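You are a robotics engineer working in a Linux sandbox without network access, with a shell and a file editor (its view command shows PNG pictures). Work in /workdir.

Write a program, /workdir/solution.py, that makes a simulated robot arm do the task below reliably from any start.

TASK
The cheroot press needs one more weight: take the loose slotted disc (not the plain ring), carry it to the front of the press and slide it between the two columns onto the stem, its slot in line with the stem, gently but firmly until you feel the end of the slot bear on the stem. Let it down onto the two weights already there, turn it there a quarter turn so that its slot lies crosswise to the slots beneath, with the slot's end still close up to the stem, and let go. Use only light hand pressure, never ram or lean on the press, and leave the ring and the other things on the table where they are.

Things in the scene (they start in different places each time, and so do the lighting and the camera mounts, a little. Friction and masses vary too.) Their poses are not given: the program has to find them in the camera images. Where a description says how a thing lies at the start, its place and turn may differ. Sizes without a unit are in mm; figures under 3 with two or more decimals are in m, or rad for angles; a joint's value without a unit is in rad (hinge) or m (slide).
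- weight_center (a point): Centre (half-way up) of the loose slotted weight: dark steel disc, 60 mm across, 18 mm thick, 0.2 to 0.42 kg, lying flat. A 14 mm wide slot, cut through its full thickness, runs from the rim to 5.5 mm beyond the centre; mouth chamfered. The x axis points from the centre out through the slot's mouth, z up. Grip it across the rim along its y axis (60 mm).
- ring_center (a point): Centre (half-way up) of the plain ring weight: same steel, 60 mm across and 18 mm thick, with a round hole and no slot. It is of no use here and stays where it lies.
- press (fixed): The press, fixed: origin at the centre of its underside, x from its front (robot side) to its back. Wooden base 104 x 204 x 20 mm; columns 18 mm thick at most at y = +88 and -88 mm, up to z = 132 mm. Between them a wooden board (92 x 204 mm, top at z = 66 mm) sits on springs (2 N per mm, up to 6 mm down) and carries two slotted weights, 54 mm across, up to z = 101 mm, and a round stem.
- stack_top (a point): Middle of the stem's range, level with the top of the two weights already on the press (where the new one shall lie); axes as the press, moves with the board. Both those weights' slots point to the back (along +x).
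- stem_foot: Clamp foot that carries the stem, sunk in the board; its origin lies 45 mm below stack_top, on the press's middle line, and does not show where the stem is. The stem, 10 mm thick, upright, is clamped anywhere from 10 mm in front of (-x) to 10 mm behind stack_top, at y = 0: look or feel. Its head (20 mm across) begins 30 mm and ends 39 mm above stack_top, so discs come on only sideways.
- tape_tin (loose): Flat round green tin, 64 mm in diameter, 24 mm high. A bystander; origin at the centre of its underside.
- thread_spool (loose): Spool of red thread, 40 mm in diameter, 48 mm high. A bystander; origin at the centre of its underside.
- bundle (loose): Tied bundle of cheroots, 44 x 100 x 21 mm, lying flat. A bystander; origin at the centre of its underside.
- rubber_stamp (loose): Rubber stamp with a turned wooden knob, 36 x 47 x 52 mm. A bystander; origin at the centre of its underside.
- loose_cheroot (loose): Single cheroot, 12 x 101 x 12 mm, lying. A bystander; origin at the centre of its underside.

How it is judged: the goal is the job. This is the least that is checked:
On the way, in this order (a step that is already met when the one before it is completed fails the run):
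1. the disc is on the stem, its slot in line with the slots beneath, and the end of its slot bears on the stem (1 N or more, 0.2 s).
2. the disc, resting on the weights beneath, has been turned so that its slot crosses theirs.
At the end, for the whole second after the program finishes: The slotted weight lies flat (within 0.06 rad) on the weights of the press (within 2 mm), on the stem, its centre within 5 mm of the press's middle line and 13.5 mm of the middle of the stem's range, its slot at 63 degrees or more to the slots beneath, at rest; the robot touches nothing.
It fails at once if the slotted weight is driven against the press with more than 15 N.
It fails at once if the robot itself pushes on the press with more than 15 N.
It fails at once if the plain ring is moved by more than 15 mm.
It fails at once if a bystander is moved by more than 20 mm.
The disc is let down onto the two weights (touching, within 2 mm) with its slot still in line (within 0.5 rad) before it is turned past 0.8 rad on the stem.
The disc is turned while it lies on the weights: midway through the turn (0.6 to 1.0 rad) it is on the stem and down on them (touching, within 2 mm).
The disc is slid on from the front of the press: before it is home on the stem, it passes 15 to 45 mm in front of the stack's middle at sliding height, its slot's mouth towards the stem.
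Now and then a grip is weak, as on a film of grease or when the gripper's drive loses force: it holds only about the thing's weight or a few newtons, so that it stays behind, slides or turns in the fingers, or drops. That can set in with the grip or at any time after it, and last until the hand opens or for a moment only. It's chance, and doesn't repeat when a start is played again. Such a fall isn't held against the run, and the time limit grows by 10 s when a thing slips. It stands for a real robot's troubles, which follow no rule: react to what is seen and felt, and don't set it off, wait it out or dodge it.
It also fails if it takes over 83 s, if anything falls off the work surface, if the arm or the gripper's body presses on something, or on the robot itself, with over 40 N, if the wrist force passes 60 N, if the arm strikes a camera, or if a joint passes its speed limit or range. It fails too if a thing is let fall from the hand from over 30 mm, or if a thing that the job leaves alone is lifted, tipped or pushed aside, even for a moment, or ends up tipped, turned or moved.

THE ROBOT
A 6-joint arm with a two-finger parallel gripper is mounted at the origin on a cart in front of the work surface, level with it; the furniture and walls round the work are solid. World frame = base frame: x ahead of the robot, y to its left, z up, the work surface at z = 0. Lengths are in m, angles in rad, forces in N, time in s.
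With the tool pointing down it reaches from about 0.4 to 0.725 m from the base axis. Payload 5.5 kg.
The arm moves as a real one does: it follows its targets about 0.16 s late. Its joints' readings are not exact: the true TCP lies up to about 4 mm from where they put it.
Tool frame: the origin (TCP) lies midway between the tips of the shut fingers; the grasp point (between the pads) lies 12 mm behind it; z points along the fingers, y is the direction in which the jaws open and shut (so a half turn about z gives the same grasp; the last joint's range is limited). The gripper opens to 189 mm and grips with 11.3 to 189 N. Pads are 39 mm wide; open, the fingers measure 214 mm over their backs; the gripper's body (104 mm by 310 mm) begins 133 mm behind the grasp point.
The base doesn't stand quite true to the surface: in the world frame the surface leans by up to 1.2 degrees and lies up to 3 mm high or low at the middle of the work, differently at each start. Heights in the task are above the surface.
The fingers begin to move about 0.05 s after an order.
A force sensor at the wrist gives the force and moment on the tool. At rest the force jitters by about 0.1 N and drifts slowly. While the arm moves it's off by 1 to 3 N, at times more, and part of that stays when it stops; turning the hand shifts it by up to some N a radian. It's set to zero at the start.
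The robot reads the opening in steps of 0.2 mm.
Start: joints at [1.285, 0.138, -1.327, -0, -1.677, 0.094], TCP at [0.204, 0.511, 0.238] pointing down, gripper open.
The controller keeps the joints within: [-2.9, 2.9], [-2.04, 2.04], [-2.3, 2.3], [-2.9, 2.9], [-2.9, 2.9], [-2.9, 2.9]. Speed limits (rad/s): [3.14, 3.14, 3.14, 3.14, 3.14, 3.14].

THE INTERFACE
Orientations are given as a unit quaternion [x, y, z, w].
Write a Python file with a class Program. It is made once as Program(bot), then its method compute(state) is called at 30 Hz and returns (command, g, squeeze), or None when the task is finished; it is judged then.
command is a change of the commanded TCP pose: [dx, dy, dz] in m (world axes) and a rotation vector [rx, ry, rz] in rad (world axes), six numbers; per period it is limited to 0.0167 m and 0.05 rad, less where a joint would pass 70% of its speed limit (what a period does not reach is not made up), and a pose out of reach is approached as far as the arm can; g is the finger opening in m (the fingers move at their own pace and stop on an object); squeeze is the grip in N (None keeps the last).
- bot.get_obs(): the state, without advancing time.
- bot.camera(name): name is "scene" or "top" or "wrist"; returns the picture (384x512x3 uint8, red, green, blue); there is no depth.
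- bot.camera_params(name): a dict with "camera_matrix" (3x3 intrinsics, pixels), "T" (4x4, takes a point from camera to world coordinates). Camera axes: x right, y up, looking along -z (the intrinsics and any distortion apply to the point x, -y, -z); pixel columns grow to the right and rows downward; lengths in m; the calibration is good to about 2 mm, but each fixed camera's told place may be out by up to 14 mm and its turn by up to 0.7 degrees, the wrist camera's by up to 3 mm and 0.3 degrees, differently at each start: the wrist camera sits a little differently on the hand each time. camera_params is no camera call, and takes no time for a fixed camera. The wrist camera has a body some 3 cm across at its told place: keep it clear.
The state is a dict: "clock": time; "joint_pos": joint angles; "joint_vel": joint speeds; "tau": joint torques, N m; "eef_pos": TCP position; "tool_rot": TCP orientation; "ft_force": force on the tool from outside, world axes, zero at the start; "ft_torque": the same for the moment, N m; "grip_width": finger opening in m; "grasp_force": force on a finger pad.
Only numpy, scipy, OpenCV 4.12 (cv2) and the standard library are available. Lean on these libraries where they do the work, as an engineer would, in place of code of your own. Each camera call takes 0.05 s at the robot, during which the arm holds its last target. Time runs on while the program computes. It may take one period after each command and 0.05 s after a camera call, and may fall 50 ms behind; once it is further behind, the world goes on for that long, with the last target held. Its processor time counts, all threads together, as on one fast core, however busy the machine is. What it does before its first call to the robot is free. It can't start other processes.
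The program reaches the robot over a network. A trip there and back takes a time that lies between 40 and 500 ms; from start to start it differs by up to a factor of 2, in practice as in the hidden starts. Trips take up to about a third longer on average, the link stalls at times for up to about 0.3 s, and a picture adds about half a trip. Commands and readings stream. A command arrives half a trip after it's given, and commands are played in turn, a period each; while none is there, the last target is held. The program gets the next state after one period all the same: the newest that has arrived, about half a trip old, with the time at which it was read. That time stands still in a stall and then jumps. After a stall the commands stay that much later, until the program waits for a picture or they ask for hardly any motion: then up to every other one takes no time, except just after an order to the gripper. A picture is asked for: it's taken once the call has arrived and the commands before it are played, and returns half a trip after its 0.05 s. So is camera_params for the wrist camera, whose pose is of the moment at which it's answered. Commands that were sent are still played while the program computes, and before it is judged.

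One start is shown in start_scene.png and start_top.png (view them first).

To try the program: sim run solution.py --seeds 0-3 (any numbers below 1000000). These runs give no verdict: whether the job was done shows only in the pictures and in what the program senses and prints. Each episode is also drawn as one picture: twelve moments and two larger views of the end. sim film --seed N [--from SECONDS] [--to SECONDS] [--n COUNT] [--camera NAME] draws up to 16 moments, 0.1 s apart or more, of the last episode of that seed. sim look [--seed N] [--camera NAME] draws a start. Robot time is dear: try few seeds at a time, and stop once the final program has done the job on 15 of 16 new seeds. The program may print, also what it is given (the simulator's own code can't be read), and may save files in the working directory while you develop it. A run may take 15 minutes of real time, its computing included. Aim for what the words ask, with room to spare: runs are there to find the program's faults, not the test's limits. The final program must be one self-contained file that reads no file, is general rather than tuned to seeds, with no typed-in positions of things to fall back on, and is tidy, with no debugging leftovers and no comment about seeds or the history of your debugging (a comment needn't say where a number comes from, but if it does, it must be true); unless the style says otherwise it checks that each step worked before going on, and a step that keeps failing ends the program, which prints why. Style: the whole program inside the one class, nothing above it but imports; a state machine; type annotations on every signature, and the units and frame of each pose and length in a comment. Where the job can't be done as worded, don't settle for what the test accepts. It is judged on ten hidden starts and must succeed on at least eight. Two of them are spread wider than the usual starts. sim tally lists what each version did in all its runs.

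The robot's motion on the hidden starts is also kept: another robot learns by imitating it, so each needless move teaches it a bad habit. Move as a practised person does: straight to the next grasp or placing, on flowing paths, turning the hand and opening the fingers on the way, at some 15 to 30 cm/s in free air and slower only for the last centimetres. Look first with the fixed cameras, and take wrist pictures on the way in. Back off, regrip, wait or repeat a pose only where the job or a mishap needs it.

```bash
cd /workdir; ls -la; sim --help; nproc; python3 -V
```

View /workdir/start_scene.png

View /workdir/start_top.png

```text
total 552
drwxr-xr-x  3 agent agent   4096 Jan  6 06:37 .
drwxr-xr-x 23 root  root    4096 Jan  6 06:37 ..
drwxr-xr-x  2 agent agent   4096 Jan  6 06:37 pics
-rw-r--r--  1 agent agent 275922 Jan  1  1970 start_scene.png
-rw-r--r--  1 agent agent 271719 Jan  1  1970 start_top.png
usage: sim [-h] {run,look,film,tally} ...

positional arguments:
  {run,look,film,tally}

options:
  -h, --help            show this help message and exit
4
Python 3.13.15
```

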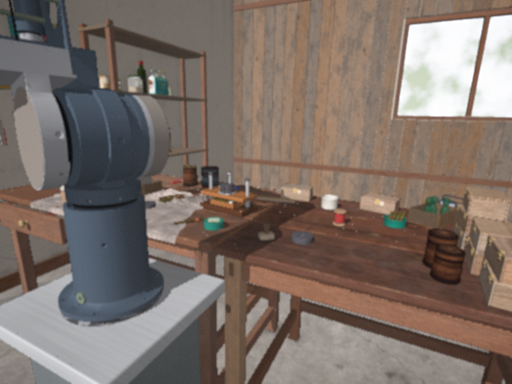

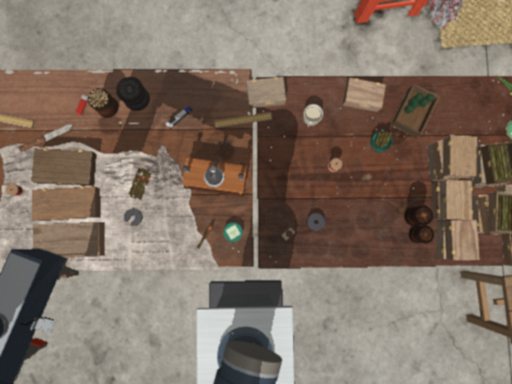

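```bash
cd /workdir; sim run --help; sim look --help; sim film --help; sim tally --help; for s in 0 1 2 3 4 5; do sim look --seed $s --camera top; done; sim look --seed 0 --camera wrist; ls pics
```

```text
usage: sim run [-h] [--seeds SEEDS] [--film] program

positional arguments:
  program

options:
  -h, --help     show this help message and exit
  --seeds SEEDS
  --film
usage: sim look [-h] [--seed SEED] [--camera CAMERA]

options:
  -h, --help       show this help message and exit
  --seed SEED
  --camera CAMERA
usage: sim film [-h] [--seed SEED] [--from START] [--to STOP] [--n N]
                [--camera CAMERA]

options:
  -h, --help       show this help message and exit
  --seed SEED
  --from START
  --to STOP
  --n N
  --camera CAMERA
usage: sim tally [-h] [program]

positional arguments:
  program

options:
  -h, --help  show this help message and exit
picture: /workdir/pics/look_1.png
picture: /workdir/pics/look_2.png
picture: /workdir/pics/look_3.png
picture: /workdir/pics/look_4.png
picture: /workdir/pics/look_5.png
picture: /workdir/pics/look_6.png
picture: /workdir/pics/look_7.png
look_1.png
look_2.png
look_3.png
look_4.png
look_5.png
look_6.png
look_7.png
```

```bash
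cd /workdir; python3 -c "
import cv2,numpy as np
ims=[cv2.imread(f'pics/look_{i}.png') for i in range(1,8)]
print([i.shape for i in ims])
cv2.imwrite('m.png',np.vstack([np.hstack(ims[0:3]),np.hstack(ims[3:6])]))
"
```

View /workdir/m.png

View /workdir/pics/look_7.png

```text
[(384, 512, 3), (384, 512, 3), (384, 512, 3), (384, 512, 3), (384, 512, 3), (384, 512, 3), (384, 512, 3)]
```

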